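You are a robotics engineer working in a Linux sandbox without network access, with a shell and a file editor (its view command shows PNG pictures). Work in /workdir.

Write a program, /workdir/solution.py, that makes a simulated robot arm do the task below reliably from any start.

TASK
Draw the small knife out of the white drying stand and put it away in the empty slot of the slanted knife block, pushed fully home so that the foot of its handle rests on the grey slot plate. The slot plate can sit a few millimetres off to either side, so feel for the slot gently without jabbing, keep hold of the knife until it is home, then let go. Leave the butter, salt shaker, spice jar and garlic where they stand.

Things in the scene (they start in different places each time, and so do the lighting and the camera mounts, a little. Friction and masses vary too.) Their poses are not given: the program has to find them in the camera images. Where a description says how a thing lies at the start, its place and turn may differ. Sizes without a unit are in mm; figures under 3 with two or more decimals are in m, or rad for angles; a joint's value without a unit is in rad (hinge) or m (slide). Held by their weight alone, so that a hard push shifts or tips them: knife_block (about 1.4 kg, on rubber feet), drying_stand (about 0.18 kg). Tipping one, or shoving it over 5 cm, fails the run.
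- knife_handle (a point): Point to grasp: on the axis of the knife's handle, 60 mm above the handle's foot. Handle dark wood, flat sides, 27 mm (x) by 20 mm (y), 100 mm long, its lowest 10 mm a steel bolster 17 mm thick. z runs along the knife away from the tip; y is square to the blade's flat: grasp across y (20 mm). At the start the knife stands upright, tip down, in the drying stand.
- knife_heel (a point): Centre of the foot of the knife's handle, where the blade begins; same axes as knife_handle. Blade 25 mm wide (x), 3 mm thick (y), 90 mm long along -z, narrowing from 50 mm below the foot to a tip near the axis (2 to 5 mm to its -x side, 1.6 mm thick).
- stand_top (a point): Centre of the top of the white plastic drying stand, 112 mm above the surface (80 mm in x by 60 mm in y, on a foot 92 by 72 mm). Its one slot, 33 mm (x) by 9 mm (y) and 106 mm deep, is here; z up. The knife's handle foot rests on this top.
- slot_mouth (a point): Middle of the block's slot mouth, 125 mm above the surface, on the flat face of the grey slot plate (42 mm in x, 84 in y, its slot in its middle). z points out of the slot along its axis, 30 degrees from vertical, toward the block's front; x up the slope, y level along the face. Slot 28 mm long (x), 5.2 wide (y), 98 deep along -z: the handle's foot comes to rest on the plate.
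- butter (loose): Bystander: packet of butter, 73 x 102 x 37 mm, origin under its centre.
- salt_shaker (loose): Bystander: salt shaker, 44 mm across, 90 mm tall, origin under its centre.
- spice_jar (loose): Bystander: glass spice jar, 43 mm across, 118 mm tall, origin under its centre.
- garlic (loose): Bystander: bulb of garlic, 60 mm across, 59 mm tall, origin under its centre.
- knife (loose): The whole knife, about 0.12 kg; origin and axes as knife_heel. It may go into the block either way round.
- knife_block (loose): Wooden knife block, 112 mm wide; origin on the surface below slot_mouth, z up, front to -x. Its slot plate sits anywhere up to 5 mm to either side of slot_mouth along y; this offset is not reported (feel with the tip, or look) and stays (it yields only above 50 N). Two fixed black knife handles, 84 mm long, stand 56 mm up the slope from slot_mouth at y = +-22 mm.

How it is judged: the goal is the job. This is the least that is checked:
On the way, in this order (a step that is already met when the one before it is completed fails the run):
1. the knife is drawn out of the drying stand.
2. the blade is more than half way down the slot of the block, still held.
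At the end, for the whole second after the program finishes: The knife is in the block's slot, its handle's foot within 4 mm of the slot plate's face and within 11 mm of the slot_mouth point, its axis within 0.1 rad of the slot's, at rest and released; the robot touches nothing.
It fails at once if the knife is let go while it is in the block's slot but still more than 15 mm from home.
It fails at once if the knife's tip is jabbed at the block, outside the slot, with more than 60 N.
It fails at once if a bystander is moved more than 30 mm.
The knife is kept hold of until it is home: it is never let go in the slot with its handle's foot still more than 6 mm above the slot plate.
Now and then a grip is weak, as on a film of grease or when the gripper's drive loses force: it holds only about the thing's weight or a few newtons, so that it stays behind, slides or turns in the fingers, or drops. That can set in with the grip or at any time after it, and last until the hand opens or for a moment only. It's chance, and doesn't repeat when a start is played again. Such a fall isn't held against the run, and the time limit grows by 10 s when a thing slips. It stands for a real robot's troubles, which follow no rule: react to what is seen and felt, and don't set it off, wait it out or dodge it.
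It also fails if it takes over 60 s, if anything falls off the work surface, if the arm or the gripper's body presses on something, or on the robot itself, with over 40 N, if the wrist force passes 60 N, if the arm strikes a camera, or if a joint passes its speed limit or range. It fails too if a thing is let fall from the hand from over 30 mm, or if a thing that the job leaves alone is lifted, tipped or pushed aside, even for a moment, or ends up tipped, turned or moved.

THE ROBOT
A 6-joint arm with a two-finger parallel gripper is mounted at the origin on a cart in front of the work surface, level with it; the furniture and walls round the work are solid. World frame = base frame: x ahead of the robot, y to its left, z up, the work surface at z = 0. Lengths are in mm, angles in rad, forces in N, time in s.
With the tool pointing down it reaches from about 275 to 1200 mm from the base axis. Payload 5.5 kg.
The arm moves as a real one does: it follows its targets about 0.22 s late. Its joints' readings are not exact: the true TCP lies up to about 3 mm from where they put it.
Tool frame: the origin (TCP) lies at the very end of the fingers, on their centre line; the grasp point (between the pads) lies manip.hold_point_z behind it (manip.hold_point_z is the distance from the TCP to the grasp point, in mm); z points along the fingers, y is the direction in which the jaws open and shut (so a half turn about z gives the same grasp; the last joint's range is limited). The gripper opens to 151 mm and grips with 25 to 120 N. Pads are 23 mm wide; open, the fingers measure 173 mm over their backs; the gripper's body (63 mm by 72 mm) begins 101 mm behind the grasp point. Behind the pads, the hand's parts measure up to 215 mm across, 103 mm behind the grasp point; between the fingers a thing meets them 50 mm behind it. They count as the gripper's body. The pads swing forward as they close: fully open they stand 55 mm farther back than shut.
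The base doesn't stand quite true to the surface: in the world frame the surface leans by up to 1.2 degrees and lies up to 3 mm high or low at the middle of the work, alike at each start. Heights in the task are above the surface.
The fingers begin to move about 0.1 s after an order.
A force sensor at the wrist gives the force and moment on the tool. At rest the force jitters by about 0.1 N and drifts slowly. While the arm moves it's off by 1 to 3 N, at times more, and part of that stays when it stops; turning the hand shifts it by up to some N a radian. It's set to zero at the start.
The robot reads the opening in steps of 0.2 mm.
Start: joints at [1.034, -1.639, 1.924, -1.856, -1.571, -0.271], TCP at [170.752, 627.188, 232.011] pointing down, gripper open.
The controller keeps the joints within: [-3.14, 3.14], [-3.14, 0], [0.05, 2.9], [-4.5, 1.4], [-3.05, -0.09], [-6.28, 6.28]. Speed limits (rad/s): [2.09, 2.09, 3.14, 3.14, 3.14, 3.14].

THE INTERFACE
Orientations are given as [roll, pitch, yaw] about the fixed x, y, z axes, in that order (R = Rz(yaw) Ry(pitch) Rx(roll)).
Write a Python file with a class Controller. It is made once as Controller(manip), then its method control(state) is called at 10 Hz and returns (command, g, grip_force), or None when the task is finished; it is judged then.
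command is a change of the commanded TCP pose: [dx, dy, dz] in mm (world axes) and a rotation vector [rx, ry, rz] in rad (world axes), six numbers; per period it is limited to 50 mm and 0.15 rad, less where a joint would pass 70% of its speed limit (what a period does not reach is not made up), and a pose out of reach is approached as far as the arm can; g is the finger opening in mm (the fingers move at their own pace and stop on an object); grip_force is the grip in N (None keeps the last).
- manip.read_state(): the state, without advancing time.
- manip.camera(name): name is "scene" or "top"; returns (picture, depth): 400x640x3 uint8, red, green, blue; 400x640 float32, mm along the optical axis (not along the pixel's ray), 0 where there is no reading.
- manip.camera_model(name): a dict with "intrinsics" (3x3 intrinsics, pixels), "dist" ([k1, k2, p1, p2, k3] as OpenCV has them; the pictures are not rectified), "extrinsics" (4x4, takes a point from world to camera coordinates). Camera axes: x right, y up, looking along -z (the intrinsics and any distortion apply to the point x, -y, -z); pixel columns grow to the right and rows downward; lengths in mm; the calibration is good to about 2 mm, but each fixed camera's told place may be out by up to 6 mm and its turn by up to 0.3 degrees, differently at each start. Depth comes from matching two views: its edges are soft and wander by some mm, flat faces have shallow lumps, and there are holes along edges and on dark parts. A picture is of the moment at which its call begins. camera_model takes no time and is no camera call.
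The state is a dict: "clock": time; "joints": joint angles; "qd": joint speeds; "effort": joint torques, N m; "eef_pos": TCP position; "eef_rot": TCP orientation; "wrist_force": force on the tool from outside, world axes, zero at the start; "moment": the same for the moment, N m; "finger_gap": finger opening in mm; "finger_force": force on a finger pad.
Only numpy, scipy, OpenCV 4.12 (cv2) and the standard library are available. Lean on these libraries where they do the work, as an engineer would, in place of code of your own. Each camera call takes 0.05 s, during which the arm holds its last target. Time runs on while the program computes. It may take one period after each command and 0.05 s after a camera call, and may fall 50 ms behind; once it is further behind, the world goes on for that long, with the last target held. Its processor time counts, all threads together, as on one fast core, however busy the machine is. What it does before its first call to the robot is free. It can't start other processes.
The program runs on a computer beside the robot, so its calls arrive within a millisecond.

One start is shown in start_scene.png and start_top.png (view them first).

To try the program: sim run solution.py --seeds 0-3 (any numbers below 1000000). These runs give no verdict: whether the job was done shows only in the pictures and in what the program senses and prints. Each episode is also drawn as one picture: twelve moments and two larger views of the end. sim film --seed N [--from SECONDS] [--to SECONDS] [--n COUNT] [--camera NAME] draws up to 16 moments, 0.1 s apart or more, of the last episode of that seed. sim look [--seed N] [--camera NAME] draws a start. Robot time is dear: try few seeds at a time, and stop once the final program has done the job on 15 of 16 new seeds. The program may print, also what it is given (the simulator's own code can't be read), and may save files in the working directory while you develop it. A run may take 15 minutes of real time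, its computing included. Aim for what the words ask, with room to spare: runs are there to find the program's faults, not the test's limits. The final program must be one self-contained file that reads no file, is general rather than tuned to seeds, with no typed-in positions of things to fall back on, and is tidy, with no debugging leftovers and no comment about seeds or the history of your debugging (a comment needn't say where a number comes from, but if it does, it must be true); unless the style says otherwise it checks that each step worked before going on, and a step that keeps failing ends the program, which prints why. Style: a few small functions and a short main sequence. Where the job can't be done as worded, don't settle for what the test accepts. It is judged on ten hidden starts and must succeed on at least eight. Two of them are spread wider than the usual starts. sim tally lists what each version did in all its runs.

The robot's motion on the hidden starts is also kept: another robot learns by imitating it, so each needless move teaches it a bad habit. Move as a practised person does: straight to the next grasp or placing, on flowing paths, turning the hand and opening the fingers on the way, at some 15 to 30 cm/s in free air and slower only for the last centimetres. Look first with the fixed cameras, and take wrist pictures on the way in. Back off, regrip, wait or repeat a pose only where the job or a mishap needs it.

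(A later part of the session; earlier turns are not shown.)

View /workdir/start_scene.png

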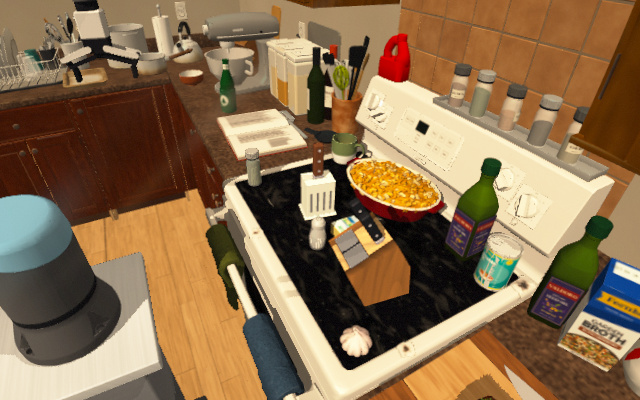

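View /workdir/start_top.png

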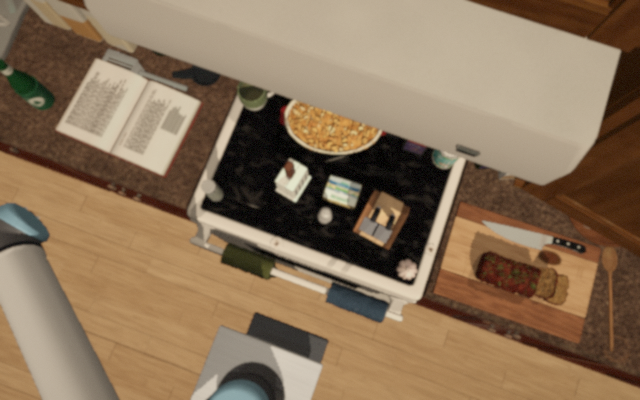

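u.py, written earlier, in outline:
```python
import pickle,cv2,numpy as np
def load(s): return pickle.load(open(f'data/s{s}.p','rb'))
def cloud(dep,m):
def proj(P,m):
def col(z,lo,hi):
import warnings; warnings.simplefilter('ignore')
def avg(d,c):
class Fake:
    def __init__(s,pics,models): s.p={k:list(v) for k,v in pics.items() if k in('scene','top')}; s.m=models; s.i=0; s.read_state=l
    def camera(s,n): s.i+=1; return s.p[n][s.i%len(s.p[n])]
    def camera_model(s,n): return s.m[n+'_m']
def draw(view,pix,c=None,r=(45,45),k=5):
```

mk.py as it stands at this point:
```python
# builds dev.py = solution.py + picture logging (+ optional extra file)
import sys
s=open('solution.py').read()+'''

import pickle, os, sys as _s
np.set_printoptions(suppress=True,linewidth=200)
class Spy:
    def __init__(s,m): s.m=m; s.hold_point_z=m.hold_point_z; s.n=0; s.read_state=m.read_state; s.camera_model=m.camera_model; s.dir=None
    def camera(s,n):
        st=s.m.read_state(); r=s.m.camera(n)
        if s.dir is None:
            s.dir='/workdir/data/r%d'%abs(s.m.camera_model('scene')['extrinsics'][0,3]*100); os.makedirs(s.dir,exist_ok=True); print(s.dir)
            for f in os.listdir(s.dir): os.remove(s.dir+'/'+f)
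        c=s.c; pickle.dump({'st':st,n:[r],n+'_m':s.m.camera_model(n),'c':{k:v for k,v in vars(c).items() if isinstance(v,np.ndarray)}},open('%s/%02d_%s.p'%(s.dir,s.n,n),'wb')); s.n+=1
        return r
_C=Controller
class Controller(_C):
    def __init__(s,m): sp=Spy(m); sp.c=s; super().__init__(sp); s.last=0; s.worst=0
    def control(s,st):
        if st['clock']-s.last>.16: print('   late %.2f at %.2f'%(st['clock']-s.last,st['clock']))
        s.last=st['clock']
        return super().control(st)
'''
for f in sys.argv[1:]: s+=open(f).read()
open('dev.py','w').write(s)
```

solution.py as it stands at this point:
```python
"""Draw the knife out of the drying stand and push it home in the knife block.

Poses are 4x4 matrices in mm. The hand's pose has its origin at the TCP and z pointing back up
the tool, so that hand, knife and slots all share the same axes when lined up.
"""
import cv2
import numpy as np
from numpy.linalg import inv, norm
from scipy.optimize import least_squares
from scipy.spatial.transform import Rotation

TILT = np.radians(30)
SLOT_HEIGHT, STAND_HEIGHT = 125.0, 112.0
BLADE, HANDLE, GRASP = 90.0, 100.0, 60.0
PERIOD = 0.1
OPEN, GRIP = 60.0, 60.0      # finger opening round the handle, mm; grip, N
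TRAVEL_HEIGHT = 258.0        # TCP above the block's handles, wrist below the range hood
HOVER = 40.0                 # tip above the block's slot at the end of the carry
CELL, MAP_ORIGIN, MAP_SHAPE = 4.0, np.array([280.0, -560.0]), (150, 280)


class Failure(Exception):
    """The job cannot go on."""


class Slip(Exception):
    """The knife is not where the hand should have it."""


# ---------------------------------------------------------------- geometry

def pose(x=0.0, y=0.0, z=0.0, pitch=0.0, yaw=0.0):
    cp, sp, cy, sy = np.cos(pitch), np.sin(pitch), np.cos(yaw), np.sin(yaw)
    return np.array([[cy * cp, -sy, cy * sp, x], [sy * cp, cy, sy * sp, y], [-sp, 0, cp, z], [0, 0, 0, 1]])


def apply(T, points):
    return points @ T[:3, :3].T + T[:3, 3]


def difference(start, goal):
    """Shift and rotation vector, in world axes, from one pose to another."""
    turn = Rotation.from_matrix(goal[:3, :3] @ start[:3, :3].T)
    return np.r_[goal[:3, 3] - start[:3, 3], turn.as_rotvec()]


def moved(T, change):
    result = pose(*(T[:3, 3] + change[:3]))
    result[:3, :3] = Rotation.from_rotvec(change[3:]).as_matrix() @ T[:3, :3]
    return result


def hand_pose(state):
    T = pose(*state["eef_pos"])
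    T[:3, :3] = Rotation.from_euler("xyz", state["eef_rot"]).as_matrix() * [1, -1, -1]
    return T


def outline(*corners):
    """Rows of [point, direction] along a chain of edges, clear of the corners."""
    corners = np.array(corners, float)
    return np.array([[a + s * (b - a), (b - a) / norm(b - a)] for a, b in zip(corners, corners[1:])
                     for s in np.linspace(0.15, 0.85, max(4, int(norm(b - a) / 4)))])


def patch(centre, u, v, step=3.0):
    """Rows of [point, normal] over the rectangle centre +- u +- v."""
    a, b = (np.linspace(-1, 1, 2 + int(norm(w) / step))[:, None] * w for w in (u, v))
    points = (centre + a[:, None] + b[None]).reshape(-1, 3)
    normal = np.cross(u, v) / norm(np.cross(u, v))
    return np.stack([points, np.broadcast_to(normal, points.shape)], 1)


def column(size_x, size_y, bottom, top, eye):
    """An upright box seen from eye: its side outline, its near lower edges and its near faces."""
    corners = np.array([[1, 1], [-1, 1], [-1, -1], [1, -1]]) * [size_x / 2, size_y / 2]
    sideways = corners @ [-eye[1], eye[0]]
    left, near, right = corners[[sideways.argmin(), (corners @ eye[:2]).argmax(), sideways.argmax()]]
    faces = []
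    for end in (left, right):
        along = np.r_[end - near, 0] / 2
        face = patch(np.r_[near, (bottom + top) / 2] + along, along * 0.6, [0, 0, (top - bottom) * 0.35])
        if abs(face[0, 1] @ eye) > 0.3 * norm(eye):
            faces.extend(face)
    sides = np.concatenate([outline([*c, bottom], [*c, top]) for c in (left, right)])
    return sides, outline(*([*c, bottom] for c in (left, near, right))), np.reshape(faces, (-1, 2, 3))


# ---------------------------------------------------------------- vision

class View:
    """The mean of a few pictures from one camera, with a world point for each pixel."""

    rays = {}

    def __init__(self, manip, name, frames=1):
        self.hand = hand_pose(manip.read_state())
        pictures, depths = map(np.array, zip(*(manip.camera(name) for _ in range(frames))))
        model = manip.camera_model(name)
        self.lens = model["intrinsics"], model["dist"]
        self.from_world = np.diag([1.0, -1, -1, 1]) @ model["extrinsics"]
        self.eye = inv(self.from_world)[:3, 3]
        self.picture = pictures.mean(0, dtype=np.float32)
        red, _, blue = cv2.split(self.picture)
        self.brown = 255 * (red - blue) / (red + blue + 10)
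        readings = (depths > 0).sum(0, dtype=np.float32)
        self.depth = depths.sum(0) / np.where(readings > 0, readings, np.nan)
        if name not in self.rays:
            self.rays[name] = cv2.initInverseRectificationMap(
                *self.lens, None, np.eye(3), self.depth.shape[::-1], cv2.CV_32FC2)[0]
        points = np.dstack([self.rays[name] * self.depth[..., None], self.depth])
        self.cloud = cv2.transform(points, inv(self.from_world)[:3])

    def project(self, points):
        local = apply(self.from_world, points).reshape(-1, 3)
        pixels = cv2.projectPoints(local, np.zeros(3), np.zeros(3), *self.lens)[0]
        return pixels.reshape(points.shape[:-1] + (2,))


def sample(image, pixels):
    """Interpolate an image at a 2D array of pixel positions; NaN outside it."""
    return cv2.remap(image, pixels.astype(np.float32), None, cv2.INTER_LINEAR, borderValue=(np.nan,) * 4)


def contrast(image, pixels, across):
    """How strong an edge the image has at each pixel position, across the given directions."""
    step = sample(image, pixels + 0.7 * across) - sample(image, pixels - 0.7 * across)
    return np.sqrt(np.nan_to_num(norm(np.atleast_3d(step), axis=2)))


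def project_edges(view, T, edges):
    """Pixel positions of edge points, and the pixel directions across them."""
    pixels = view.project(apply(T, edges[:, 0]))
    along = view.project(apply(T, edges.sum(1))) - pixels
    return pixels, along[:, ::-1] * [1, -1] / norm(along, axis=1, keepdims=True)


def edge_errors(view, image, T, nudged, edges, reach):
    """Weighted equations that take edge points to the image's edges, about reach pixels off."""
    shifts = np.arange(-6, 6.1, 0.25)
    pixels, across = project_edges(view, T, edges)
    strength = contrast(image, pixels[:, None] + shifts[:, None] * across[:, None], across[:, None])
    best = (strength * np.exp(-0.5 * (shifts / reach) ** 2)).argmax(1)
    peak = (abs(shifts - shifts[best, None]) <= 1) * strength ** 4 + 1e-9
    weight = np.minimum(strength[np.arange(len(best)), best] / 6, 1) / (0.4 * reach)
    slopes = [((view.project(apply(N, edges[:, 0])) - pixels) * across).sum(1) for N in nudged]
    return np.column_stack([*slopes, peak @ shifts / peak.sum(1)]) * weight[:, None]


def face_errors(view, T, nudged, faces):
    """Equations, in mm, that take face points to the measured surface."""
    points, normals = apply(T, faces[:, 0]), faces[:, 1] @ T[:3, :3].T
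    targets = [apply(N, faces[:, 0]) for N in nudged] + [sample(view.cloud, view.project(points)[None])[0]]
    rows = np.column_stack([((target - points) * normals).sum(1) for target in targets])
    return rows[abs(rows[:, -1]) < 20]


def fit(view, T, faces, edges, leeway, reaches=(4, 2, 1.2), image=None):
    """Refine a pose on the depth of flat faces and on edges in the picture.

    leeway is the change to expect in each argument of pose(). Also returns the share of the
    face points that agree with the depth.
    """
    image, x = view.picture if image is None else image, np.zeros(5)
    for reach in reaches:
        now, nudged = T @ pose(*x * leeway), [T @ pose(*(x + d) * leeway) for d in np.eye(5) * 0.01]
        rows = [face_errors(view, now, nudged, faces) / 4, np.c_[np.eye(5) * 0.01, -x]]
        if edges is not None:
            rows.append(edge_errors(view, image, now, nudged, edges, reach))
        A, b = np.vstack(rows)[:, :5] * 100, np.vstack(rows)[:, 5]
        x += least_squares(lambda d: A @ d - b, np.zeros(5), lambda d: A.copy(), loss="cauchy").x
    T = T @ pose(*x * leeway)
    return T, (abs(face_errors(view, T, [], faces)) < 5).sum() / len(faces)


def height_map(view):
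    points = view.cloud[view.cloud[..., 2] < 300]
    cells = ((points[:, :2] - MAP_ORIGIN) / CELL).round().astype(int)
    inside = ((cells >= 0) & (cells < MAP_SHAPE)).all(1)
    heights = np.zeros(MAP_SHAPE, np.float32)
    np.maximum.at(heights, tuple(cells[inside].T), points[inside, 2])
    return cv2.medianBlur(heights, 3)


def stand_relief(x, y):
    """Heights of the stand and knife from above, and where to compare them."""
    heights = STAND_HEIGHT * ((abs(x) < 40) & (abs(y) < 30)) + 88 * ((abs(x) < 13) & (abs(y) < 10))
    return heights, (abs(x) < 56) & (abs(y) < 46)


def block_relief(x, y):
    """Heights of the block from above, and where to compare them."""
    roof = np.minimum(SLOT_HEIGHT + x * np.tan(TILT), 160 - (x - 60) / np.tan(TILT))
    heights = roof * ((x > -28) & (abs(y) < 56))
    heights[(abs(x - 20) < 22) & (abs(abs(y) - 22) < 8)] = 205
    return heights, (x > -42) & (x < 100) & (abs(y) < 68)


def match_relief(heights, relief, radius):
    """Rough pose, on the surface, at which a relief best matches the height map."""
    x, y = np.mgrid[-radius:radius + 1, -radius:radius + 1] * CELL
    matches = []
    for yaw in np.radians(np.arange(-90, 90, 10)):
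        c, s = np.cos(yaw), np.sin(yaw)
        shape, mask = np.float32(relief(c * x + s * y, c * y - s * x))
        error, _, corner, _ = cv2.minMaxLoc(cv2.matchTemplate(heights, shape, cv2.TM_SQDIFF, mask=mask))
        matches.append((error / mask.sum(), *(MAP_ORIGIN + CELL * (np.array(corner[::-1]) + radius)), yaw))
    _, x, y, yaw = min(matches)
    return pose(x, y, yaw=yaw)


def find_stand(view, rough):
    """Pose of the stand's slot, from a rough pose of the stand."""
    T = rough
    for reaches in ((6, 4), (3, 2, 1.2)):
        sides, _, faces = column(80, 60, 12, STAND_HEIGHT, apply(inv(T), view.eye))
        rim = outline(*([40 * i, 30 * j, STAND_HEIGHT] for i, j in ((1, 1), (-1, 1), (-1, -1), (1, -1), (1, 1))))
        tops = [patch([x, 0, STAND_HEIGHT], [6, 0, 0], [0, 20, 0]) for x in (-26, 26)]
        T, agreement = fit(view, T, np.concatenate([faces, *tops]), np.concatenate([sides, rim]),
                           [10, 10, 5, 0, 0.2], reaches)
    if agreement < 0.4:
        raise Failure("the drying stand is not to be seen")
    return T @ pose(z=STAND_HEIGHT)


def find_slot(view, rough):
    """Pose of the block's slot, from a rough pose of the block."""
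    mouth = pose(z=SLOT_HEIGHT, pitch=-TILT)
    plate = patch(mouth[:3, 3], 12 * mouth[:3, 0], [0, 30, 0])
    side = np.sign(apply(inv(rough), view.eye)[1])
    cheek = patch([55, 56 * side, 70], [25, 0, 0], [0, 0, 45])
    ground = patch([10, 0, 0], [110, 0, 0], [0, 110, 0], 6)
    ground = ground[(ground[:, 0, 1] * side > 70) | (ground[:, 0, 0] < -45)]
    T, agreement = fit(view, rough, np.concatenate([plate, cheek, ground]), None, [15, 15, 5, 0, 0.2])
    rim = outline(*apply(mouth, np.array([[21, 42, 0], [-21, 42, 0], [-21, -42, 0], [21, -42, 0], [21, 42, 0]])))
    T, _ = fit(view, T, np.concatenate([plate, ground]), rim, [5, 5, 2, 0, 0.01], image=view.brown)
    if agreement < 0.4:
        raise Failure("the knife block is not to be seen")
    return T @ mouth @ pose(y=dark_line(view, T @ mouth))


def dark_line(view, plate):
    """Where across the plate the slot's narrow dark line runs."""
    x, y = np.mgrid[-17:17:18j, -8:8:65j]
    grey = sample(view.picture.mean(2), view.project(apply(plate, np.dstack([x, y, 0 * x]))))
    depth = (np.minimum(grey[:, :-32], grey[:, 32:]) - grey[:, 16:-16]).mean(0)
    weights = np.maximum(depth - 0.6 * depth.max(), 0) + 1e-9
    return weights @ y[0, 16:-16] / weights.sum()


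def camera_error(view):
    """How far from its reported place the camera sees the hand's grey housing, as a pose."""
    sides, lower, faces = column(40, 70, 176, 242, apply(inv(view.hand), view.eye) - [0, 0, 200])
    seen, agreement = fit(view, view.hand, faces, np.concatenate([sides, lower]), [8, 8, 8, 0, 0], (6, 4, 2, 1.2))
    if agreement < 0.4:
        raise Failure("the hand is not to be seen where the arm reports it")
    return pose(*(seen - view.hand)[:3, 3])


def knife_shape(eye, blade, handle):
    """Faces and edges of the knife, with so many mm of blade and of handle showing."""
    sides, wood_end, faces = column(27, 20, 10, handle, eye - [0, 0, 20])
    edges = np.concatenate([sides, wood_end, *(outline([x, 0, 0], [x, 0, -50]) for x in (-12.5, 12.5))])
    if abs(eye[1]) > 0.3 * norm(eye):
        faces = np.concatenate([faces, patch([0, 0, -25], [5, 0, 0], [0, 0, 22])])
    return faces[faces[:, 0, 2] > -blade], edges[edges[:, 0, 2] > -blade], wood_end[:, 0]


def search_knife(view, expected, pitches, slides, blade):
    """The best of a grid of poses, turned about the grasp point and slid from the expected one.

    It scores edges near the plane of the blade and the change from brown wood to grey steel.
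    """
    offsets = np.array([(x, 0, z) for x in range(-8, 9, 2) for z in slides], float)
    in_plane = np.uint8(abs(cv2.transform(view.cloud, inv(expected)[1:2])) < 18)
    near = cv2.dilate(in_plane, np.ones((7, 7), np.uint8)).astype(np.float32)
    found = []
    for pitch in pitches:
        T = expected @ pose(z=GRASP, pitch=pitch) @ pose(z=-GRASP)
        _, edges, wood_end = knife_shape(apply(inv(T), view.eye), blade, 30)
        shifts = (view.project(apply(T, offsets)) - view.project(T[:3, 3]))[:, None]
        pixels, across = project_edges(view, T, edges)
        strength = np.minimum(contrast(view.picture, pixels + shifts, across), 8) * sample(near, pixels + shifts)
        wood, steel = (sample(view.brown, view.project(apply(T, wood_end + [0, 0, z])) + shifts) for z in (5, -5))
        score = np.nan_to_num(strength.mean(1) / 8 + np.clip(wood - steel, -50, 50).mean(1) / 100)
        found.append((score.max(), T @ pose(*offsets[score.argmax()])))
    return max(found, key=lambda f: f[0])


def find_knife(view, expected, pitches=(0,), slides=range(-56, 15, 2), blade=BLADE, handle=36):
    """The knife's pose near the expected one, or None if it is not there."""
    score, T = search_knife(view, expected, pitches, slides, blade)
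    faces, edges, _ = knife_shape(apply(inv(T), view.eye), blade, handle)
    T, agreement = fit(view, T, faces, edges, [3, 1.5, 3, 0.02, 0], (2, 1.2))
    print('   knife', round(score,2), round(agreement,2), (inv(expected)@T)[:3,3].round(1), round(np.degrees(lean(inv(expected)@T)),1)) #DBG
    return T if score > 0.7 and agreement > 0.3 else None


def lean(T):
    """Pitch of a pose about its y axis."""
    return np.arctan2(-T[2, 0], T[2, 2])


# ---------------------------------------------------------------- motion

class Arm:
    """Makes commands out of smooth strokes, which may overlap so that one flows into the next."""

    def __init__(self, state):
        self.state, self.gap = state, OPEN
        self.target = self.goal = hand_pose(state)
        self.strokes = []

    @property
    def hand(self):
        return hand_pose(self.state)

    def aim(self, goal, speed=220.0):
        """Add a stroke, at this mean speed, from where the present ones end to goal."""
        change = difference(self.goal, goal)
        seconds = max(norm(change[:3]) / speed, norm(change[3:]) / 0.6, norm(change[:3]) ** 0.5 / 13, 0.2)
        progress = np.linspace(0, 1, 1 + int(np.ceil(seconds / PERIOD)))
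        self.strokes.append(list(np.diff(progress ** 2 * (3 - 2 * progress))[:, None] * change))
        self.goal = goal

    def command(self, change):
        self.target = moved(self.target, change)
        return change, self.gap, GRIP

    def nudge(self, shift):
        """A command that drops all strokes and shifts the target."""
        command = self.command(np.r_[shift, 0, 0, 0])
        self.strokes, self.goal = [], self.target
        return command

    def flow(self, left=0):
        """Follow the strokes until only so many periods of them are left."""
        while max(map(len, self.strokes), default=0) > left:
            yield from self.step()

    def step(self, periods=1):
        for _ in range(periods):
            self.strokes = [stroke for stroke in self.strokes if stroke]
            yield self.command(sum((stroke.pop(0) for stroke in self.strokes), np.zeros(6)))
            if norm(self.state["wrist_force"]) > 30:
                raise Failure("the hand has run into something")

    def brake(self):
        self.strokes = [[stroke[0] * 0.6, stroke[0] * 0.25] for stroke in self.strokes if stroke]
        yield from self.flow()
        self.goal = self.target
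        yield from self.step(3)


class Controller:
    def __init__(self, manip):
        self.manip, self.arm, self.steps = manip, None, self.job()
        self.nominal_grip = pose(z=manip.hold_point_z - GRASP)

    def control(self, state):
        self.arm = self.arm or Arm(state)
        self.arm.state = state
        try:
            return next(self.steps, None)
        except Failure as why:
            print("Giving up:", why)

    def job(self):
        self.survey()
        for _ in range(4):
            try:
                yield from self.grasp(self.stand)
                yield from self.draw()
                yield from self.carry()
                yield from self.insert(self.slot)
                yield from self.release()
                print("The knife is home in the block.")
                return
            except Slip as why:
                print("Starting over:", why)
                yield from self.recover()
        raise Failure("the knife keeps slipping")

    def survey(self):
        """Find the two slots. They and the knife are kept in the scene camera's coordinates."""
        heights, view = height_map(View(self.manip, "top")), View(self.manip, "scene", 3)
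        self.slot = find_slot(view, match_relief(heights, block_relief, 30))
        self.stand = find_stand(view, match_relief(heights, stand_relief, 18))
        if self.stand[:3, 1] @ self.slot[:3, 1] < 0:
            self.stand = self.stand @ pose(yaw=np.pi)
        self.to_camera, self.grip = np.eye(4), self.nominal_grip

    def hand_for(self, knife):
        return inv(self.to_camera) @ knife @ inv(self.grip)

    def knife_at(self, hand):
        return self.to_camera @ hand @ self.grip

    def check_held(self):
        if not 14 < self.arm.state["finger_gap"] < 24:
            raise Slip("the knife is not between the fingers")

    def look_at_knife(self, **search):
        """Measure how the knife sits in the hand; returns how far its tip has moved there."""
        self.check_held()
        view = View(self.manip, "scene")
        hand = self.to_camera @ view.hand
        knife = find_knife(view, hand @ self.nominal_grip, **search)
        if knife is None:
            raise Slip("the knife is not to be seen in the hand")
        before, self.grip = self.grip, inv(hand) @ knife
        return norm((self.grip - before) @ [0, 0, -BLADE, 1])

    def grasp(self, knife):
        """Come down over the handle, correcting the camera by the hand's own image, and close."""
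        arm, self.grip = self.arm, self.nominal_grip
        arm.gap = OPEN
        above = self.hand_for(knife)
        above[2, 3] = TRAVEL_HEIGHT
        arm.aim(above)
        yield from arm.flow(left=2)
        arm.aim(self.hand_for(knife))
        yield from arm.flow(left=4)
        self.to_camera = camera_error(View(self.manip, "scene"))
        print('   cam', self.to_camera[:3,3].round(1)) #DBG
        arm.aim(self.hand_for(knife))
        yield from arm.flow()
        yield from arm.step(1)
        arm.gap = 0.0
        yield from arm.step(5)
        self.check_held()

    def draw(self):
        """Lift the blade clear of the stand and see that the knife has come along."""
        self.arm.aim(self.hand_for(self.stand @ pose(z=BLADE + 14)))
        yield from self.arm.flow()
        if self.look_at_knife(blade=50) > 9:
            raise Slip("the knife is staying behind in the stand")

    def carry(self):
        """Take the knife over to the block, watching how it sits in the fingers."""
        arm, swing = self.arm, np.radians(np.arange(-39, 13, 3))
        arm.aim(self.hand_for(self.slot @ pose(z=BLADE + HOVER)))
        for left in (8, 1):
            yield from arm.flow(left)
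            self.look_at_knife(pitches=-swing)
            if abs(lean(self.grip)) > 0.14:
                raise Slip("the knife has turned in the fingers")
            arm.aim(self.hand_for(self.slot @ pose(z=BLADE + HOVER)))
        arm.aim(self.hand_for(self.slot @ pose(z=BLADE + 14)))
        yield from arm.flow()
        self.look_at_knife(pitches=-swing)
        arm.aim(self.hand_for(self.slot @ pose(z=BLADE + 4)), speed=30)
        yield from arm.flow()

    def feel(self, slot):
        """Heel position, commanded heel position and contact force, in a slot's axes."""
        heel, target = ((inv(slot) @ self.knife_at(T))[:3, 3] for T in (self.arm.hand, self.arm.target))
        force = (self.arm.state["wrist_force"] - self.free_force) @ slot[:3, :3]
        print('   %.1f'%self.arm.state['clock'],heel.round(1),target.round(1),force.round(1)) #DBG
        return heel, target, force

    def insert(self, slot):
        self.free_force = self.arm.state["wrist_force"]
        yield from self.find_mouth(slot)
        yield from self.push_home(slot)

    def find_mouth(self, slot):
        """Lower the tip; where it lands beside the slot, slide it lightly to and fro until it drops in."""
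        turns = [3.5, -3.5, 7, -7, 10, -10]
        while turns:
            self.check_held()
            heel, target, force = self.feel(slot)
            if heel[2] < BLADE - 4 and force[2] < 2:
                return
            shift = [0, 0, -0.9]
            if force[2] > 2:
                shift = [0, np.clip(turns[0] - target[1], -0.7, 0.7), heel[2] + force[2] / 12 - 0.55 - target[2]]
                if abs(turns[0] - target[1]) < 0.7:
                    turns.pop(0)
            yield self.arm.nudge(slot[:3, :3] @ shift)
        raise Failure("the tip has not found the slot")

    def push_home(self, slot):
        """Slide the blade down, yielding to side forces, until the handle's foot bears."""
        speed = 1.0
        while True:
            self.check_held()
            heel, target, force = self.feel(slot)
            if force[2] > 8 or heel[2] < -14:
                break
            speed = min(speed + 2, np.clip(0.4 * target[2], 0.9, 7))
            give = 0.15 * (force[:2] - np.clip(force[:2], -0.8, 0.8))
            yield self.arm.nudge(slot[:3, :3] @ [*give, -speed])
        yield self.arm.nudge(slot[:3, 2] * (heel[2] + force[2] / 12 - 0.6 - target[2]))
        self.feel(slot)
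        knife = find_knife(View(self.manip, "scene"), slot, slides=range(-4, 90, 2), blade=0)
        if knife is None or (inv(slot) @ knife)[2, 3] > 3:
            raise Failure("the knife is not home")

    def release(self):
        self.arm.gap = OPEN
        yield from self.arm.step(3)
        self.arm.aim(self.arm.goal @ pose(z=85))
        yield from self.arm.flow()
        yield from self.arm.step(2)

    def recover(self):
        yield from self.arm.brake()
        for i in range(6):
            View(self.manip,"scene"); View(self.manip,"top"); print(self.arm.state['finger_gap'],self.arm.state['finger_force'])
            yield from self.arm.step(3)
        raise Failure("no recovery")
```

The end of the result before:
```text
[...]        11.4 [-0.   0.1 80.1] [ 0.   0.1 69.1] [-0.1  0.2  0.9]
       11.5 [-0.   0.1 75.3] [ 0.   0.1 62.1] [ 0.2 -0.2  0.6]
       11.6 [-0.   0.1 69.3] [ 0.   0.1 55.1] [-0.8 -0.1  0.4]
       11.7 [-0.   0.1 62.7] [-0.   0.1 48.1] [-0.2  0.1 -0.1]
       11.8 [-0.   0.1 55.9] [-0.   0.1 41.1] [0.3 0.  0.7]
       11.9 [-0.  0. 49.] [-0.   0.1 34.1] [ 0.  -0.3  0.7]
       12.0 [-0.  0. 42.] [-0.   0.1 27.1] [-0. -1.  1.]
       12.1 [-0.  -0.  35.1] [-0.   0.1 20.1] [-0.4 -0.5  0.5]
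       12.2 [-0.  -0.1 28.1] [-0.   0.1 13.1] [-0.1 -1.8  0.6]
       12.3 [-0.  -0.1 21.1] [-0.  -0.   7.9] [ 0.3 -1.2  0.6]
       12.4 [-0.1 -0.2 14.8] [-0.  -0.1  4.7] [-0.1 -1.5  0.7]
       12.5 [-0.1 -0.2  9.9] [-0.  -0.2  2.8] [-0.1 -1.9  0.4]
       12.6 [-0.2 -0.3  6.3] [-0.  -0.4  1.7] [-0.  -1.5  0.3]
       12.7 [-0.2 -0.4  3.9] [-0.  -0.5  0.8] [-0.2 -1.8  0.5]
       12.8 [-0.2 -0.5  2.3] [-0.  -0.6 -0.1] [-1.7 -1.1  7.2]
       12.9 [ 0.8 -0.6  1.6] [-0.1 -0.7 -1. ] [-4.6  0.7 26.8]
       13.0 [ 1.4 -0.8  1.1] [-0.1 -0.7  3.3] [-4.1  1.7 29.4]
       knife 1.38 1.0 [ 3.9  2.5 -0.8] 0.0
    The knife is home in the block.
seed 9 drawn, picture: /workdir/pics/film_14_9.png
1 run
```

```bash
cd /workdir; cat > show.py <<'E'
from u import *; from solution import *; import sys,glob
ims=[]
for dname in sys.argv[1:]:
  fs=sorted(glob.glob(dname+'/*scene.p'))[3:]
  for i,f in enumerate(fs):
    d=pickle.load(open(f,'rb')); v=View(Fake(d,d),'scene'); c=d['c']
    nx=pickle.load(open(fs[min(i+1,len(fs)-1)],'rb'))['c']
    H=nx['to_camera']@v.hand
    if i==0:
        s,l,_=column(40,70,176,242,apply(inv(H),v.eye)-[0,0,200]); ims.append(draw(v,v.project(apply(H,np.r_[s,l][:,0])),r=(26,36),k=6)); continue
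    T=H@nx['grip']; bl=90
    if i==len(fs)-1: T=find_knife(v,c['slot'],slides=range(-4,90,2),blade=0); bl=0
    if T is None: T=c['slot']
    e=knife_shape(apply(inv(T),v.eye),bl,36)[1][:,0]
    ims.append(draw(v,v.project(np.r_[apply(T,np.r_[e,[[0,0,-bl]]]),apply(c['slot'],np.array([[21,42,0],[-21,42,0],[-21,-42,0],[21,-42,0.]]))]),v.project(apply(T,np.array([0,0,-20.]))),r=(26,36),k=6))
sheet(ims,6)
E
python3 show.py data/r48573
```

View /workdir/o.png

View /workdir/pics/film_14_9.png

```text
   knife 1.38 1.0 [ 3.9  2.5 -0.8] 0.0
```

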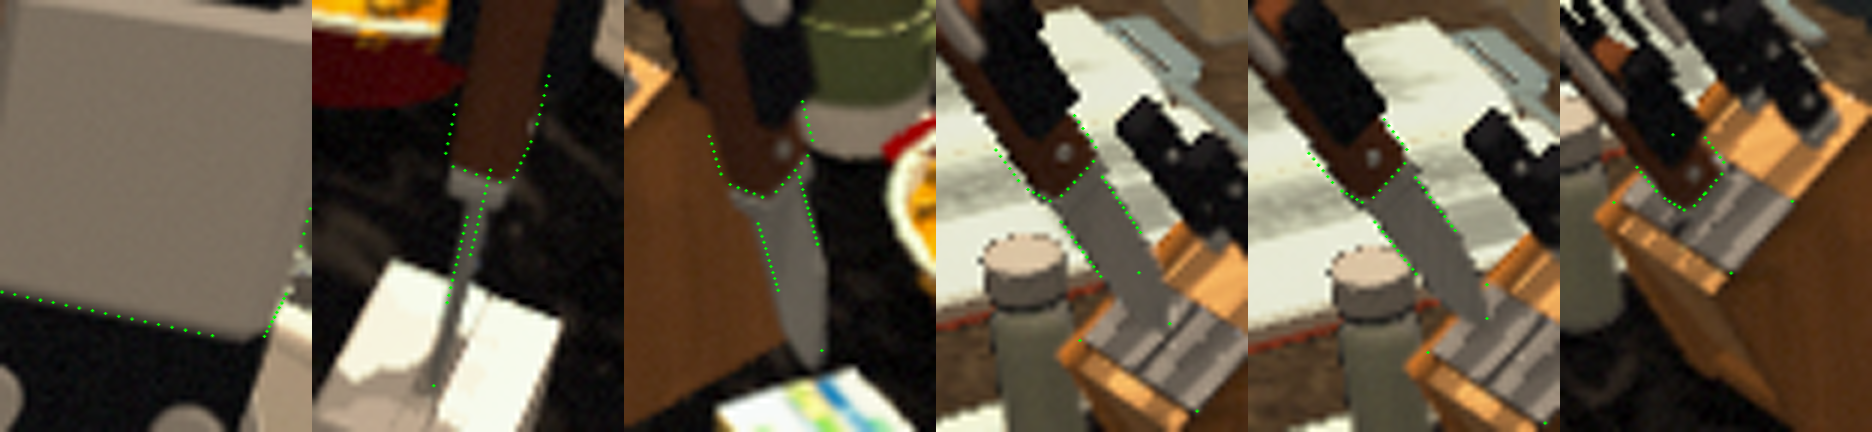

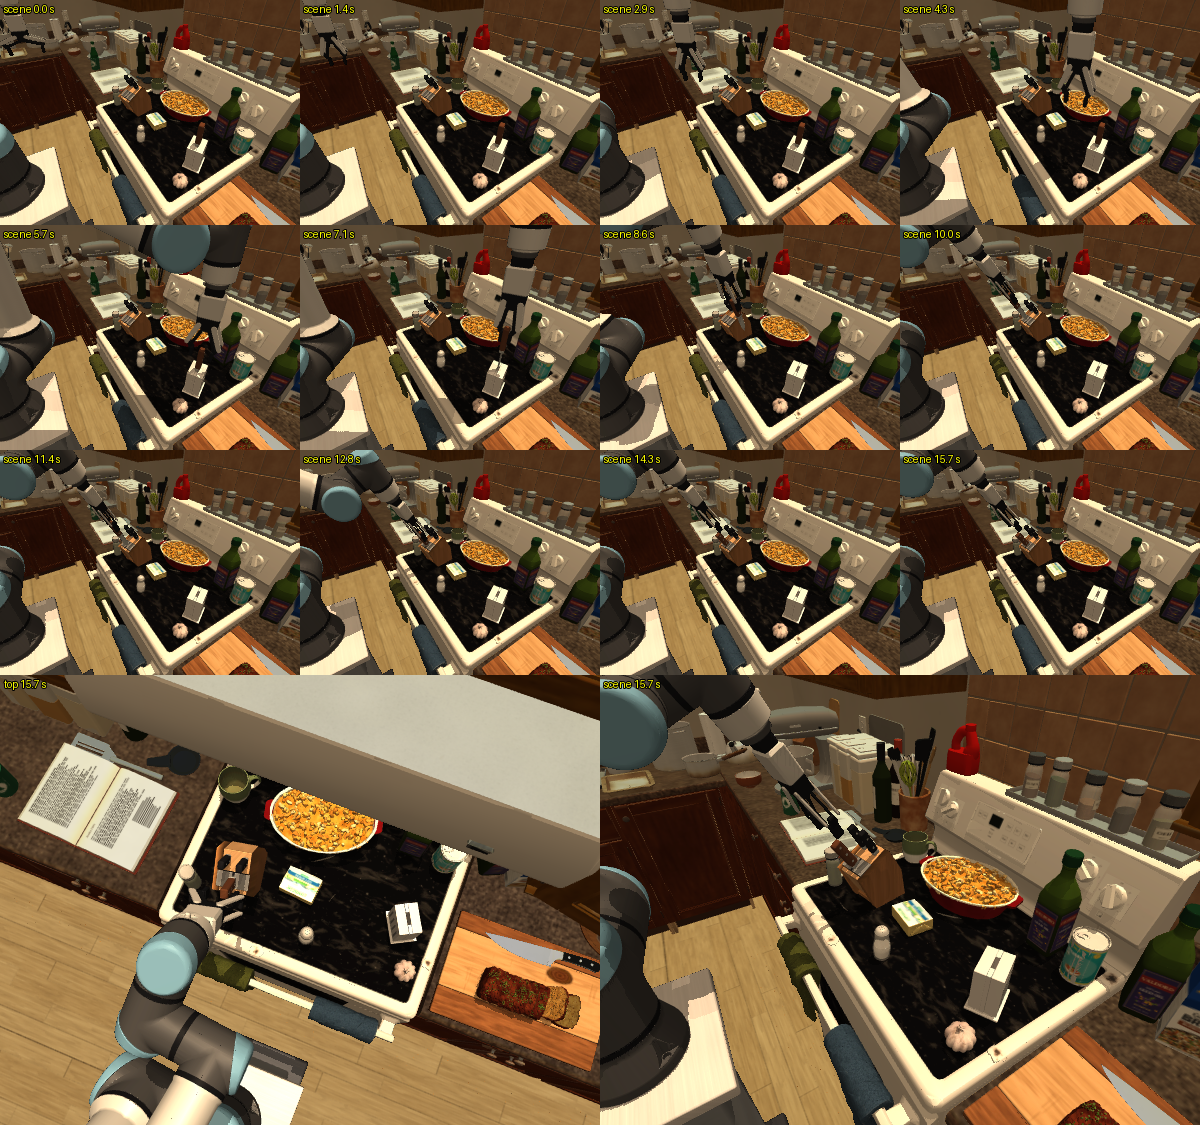

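```bash
cd /workdir; python3 - <<'E'
s=open('solution.py').read()
s=s.replace("np.clip(0.4 * target[2], 0.9, 7)","np.clip(0.45 * (target[2] - 2.5), 0.6, 7)").replace("force[2] > 8 or","force[2] > 5 or")
s=s.replace("        print('   %.1f'%self","        if abs(force).max()>1.5: print('   %.1f'%self")
s=s.replace("        self.check_held()\n\n    def draw","        print('   grasp',arm.state['wrist_force'].round(1),arm.state['finger_gap'],arm.state['finger_force']) #DBG\n        self.check_held()\n\n    def draw")
open('solution.py','w').write(s)
E
python3 mk.py; sim run dev.py --seeds 0-5
```

```text
seed 0: ran (14.0 s, 0.4 s of it while the program computed)
  peaks (forces smoothed over 0.04 s; joint_speed as a share of its limit): {'wrist_N': 22.51, 'joint_speed': 0.43}
  printed:
    /workdir/data/r48658
       late 0.60 at 0.60
       cam [-3. -5.  6.]
       grasp [-0.8 -0.6  7.9] 18.24 60.23432493209839
       knife 1.27 0.52 [ 1.4 -0.6  1.1] 0.0
       knife 1.24 0.52 [ 1.4  1.  -0.6] 1.7
       late 0.20 at 6.70
       knife 1.29 0.87 [-1.2  0.4 -0. ] 0.4
       knife 1.29 0.87 [-2.5  0.5  0.4] 0.2
       late 0.20 at 7.95
       10.6 [-0.1 -0.5 21.2] [-0.  -0.4  8.3] [ 0.2 -1.7  0.5]
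       10.7 [-0.1 -0.6 15.1] [-0.  -0.5  5.7] [ 0.4 -2.3  0.4]
       10.8 [-0.2 -0.7 10.4] [-0.  -0.7  4.3] [-0.  -2.6  0.6]
       10.8 [-0.2 -0.8  7.3] [-0.  -1.   3.5] [-0.4 -2.1  0.2]
       11.2 [ 0.1 -1.3  2.5] [-0.  -1.3  1.1] [-3.3  1.1 15. ]
       11.3 [ 0.7 -1.5  2.4] [-0.  -1.3  3.2] [-5.1  1.9 24.6]
       knife 1.31 1.0 [-1.1  0.7  2.1] 0.4
    The knife is home in the block.
seed 1: ran (14.8 s, 0.4 s of it while the program computed)
  peaks (forces smoothed over 0.04 s; joint_speed as a share of its limit): {'wrist_N': 16.84, 'joint_speed': 0.35}
  printed:
    /workdir/data/r50775
       late 0.60 at 0.60
       cam [-2.5 -2.4  0.6]
       grasp [-1.5  0.4  7.6] 18.24 60.054200291633606
       knife 1.38 0.6 [-1.8 -0.9  1.6] 0.7
       knife 1.39 0.69 [-2.1 -1.3  1.1] 0.5
       late 0.20 at 7.30
       knife 1.38 0.72 [-2.8 -2.8  0.1] 0.4
       late 0.20 at 8.10
       knife 1.35 0.57 [-3.2 -2.2 -0.9] -0.6
       12.1 [ 0.1 -0.   1.2] [ 0.   0.  -0.1] [-2.4  1.7 12.5]
       12.2 [ 0.6 -0.2  1.1] [0.  0.  1.7] [-2.5  1.5 15. ]
       knife 1.38 0.85 [2.5 0.3 2.2] 0.1
    The knife is home in the block.
seed 2: ran (12.94 s, 0.34 s of it while the program computed)
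  peaks (forces smoothed over 0.04 s; joint_speed as a share of its limit): {'wrist_N': 16.32, 'joint_speed': 0.48}
  printed:
    /workdir/data/r49903
       late 0.59 at 0.59
       cam [-6.8 -0.8  2.4]
       grasp [-1.9 -0.8  8.1] 18.24 60.26659905910492
       knife 1.33 0.79 [ 1.3  1.6 -0.9] -0.1
       knife 1.35 0.96 [ 0.7  0.8 -0.4] -0.7
       knife 1.38 0.77 [-0.6  1.1 -1.1] -0.4
       knife 1.36 0.83 [-0.7  1.3 -1.5] 1.2
       late 0.20 at 8.19
       10.8 [ 0.  -0.6 21.2] [ 0.  -0.4  8.3] [-0.4 -2.1  1. ]
       10.9 [ 0.  -0.7 15.1] [ 0.  -0.6  5.7] [-0.2 -2.2  1.5]
       11.0 [-0.1 -0.7 10.5] [ 0.  -0.8  4.3] [-0.1 -2.2  0.9]
       11.1 [-0.1 -0.8  7.3] [ 0.  -1.   3.5] [-0.4 -1.6  1.2]
       11.5 [-0.1 -1.1  2.4] [ 0.  -1.2  1.1] [-0.8  0.1  6.5]
       11.6 [ 0.5 -1.3  2.2] [ 0.  -1.2  2.4] [-3.5  2.2 17.9]
       knife 1.41 0.9 [-1.5 -0.5  3.6] -0.2
    Giving up: the knife is not home
seed 3: ran (13.85 s, 0.35 s of it while the program computed)
  peaks (forces smoothed over 0.04 s; joint_speed as a share of its limit): {'wrist_N': 15.2, 'joint_speed': 0.36}
  printed:
    /workdir/data/r49915
       late 0.60 at 0.60
       cam [-5.2  0.8  0. ]
       grasp [-0.7  0.2  7.9] 18.24 60.37542700767517
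       knife 1.33 0.83 [-1.8 -0.9  1.4] -0.1
       knife 1.21 0.87 [-2.  -1.8  0.4] -0.5
       late 0.20 at 7.40
       knife 1.27 0.79 [-2.9 -2.6 -2.4] -0.7
       knife 1.33 0.77 [-3.4 -2.3 -3.2] -0.5
       10.4 [-0.   0.1 75.3] [ 0.  -0.1 62.1] [-0.1  2.   0.6]
       10.5 [-0.   0.1 69.3] [ 0.   0.1 55.1] [-0.2  1.8  1.4]
       10.6 [-0.   0.2 62.7] [ 0.   0.3 48.1] [-0.   1.5  0.6]
       10.8 [-0.   0.3 49. ] [ 0.   0.5 34.1] [-0.2  1.6  0.7]
       12.4 [-0.2  0.8 -0.7] [ 0.   0.7 -1.9] [-0.8  0.7  5.9]
       12.5 [ 0.4  0.7 -0.9] [ 0.   0.7 -0.8] [-3.3  1.1 17.3]
       knife 1.2 0.1 [ 5.2  0.7 89. ] 0.0
    Giving up: the knife is not home
seed 4: ran (12.05 s, 0.25 s of it while the program computed)
  peaks (forces smoothed over 0.04 s; joint_speed as a share of its limit): {'wrist_N': 21.79, 'joint_speed': 0.42}
  printed:
    /workdir/data/r50378
       late 0.55 at 0.55
       cam [-5.7 -0.6  2.9]
       grasp [-1.   0.5  8.6] 18.24 60.643415451049805
       knife 1.16 0.64 [0.  0.4 1.4] -0.6
       knife 1.15 0.72 [0.3 0.2 1.3] -0.4
       knife 1.36 0.85 [0.1 0.2 1.9] 0.3
       knife 1.33 0.79 [-0.5 -0.1  2.4] -0.0
       8.6 [-0.1 -0.1 87.8] [-0.   0.  85.9] [-0.5 -1.7  0.4]
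       8.7 [-0.1 -0.1 86.9] [-0.  0. 85.] [-0.3 -1.6  0.4]
       8.8 [-0.1 -0.1 86. ] [-0.   0.  84.1] [-0.2 -1.6  0.6]
       8.8 [-0.1 -0.1 86. ] [-0.   0.  84.1] [-0.2 -1.6  0.6]
       9.0 [-0.  -0.2 83.3] [-0.  -0.2 76.1] [-0.3 -1.7  0.7]
       9.1 [ 0.  -0.3 80.2] [-0.  -0.4 69.1] [ 0.1 -1.9  1.4]
       9.2 [ 0.  -0.5 75.4] [-0.  -0.5 62.1] [-0.5 -1.8  1.4]
       9.3 [ 0.  -0.6 69.4] [-0.  -0.7 55.1] [-0.1 -1.9  0.5]
       9.4 [ 0.  -0.8 62.8] [-0.  -0.8 48.1] [-0.6 -1.6  0.8]
       9.5 [ 0.  -0.9 56. ] [-0.  -0.9 41.1] [-0.3 -1.8  0.4]
       9.8 [-0.  -1.2 35.1] [-0.  -1.3 20.1] [ 0.3 -1.7  0.6]
       10.6 [ 0.2 -1.7  3.4] [-0.  -1.6  1.7] [-6.3  1.8 23.7]
       10.7 [ 0.7 -1.8  3.1] [-0.  -1.6  4.7] [-4.9  1.5 22.3]
       knife 1.32 0.6 [-0.6 -4.1  7.1] 0.6
    Giving up: the knife is not home
seed 5: ran (10.72 s, 0.27 s of it while the program computed)
  peaks (forces smoothed over 0.04 s; joint_speed as a share of its limit): {'wrist_N': 8.71, 'joint_speed': 0.39}
  printed:
    /workdir/data/r49721
       late 0.57 at 0.57
       cam [0.5 2.6 0.6]
       grasp [-0.5  0.3  8.5] 18.24 60.47576665878296
    Starting over: the knife is not between the fingers
    0.0 0.0
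       late 0.20 at 7.22
    0.0 0.0
       late 0.20 at 7.62
    0.0 0.0
       late 0.20 at 8.02
    0.0 0.0
       late 0.20 at 8.42
    -0.0 0.0
       late 0.20 at 8.82
    0.0 0.0
       late 0.20 at 9.22
    Giving up: no recovery
seed 0 drawn, picture: /workdir/pics/film_20_0.png
seed 1 drawn, picture: /workdir/pics/film_20_1.png
seed 2 drawn, picture: /workdir/pics/film_20_2.png
seed 3 drawn, picture: /workdir/pics/film_20_3.png
seed 4 drawn, picture: /workdir/pics/film_20_4.png
seed 5 drawn, picture: /workdir/pics/film_20_5.png
6 run
```

```bash
cd /workdir; python3 show.py data/r48658 data/r49903 data/r49915 data/r50378;  sim film --seed 5 --from 5.5 --to 7.5 --n 8
```

View /workdir/o.png

View /workdir/pics/film_20_5.png

```text
   knife 1.31 1.0 [-1.1  0.7  2.1] 0.4
   knife 1.41 0.9 [-1.5 -0.5  3.6] -0.2
   knife 1.2 0.1 [ 5.2  0.7 89. ] 0.0
   knife 1.32 0.6 [-0.6 -4.1  7.1] 0.6
picture: /workdir/pics/part_1_5.png
```

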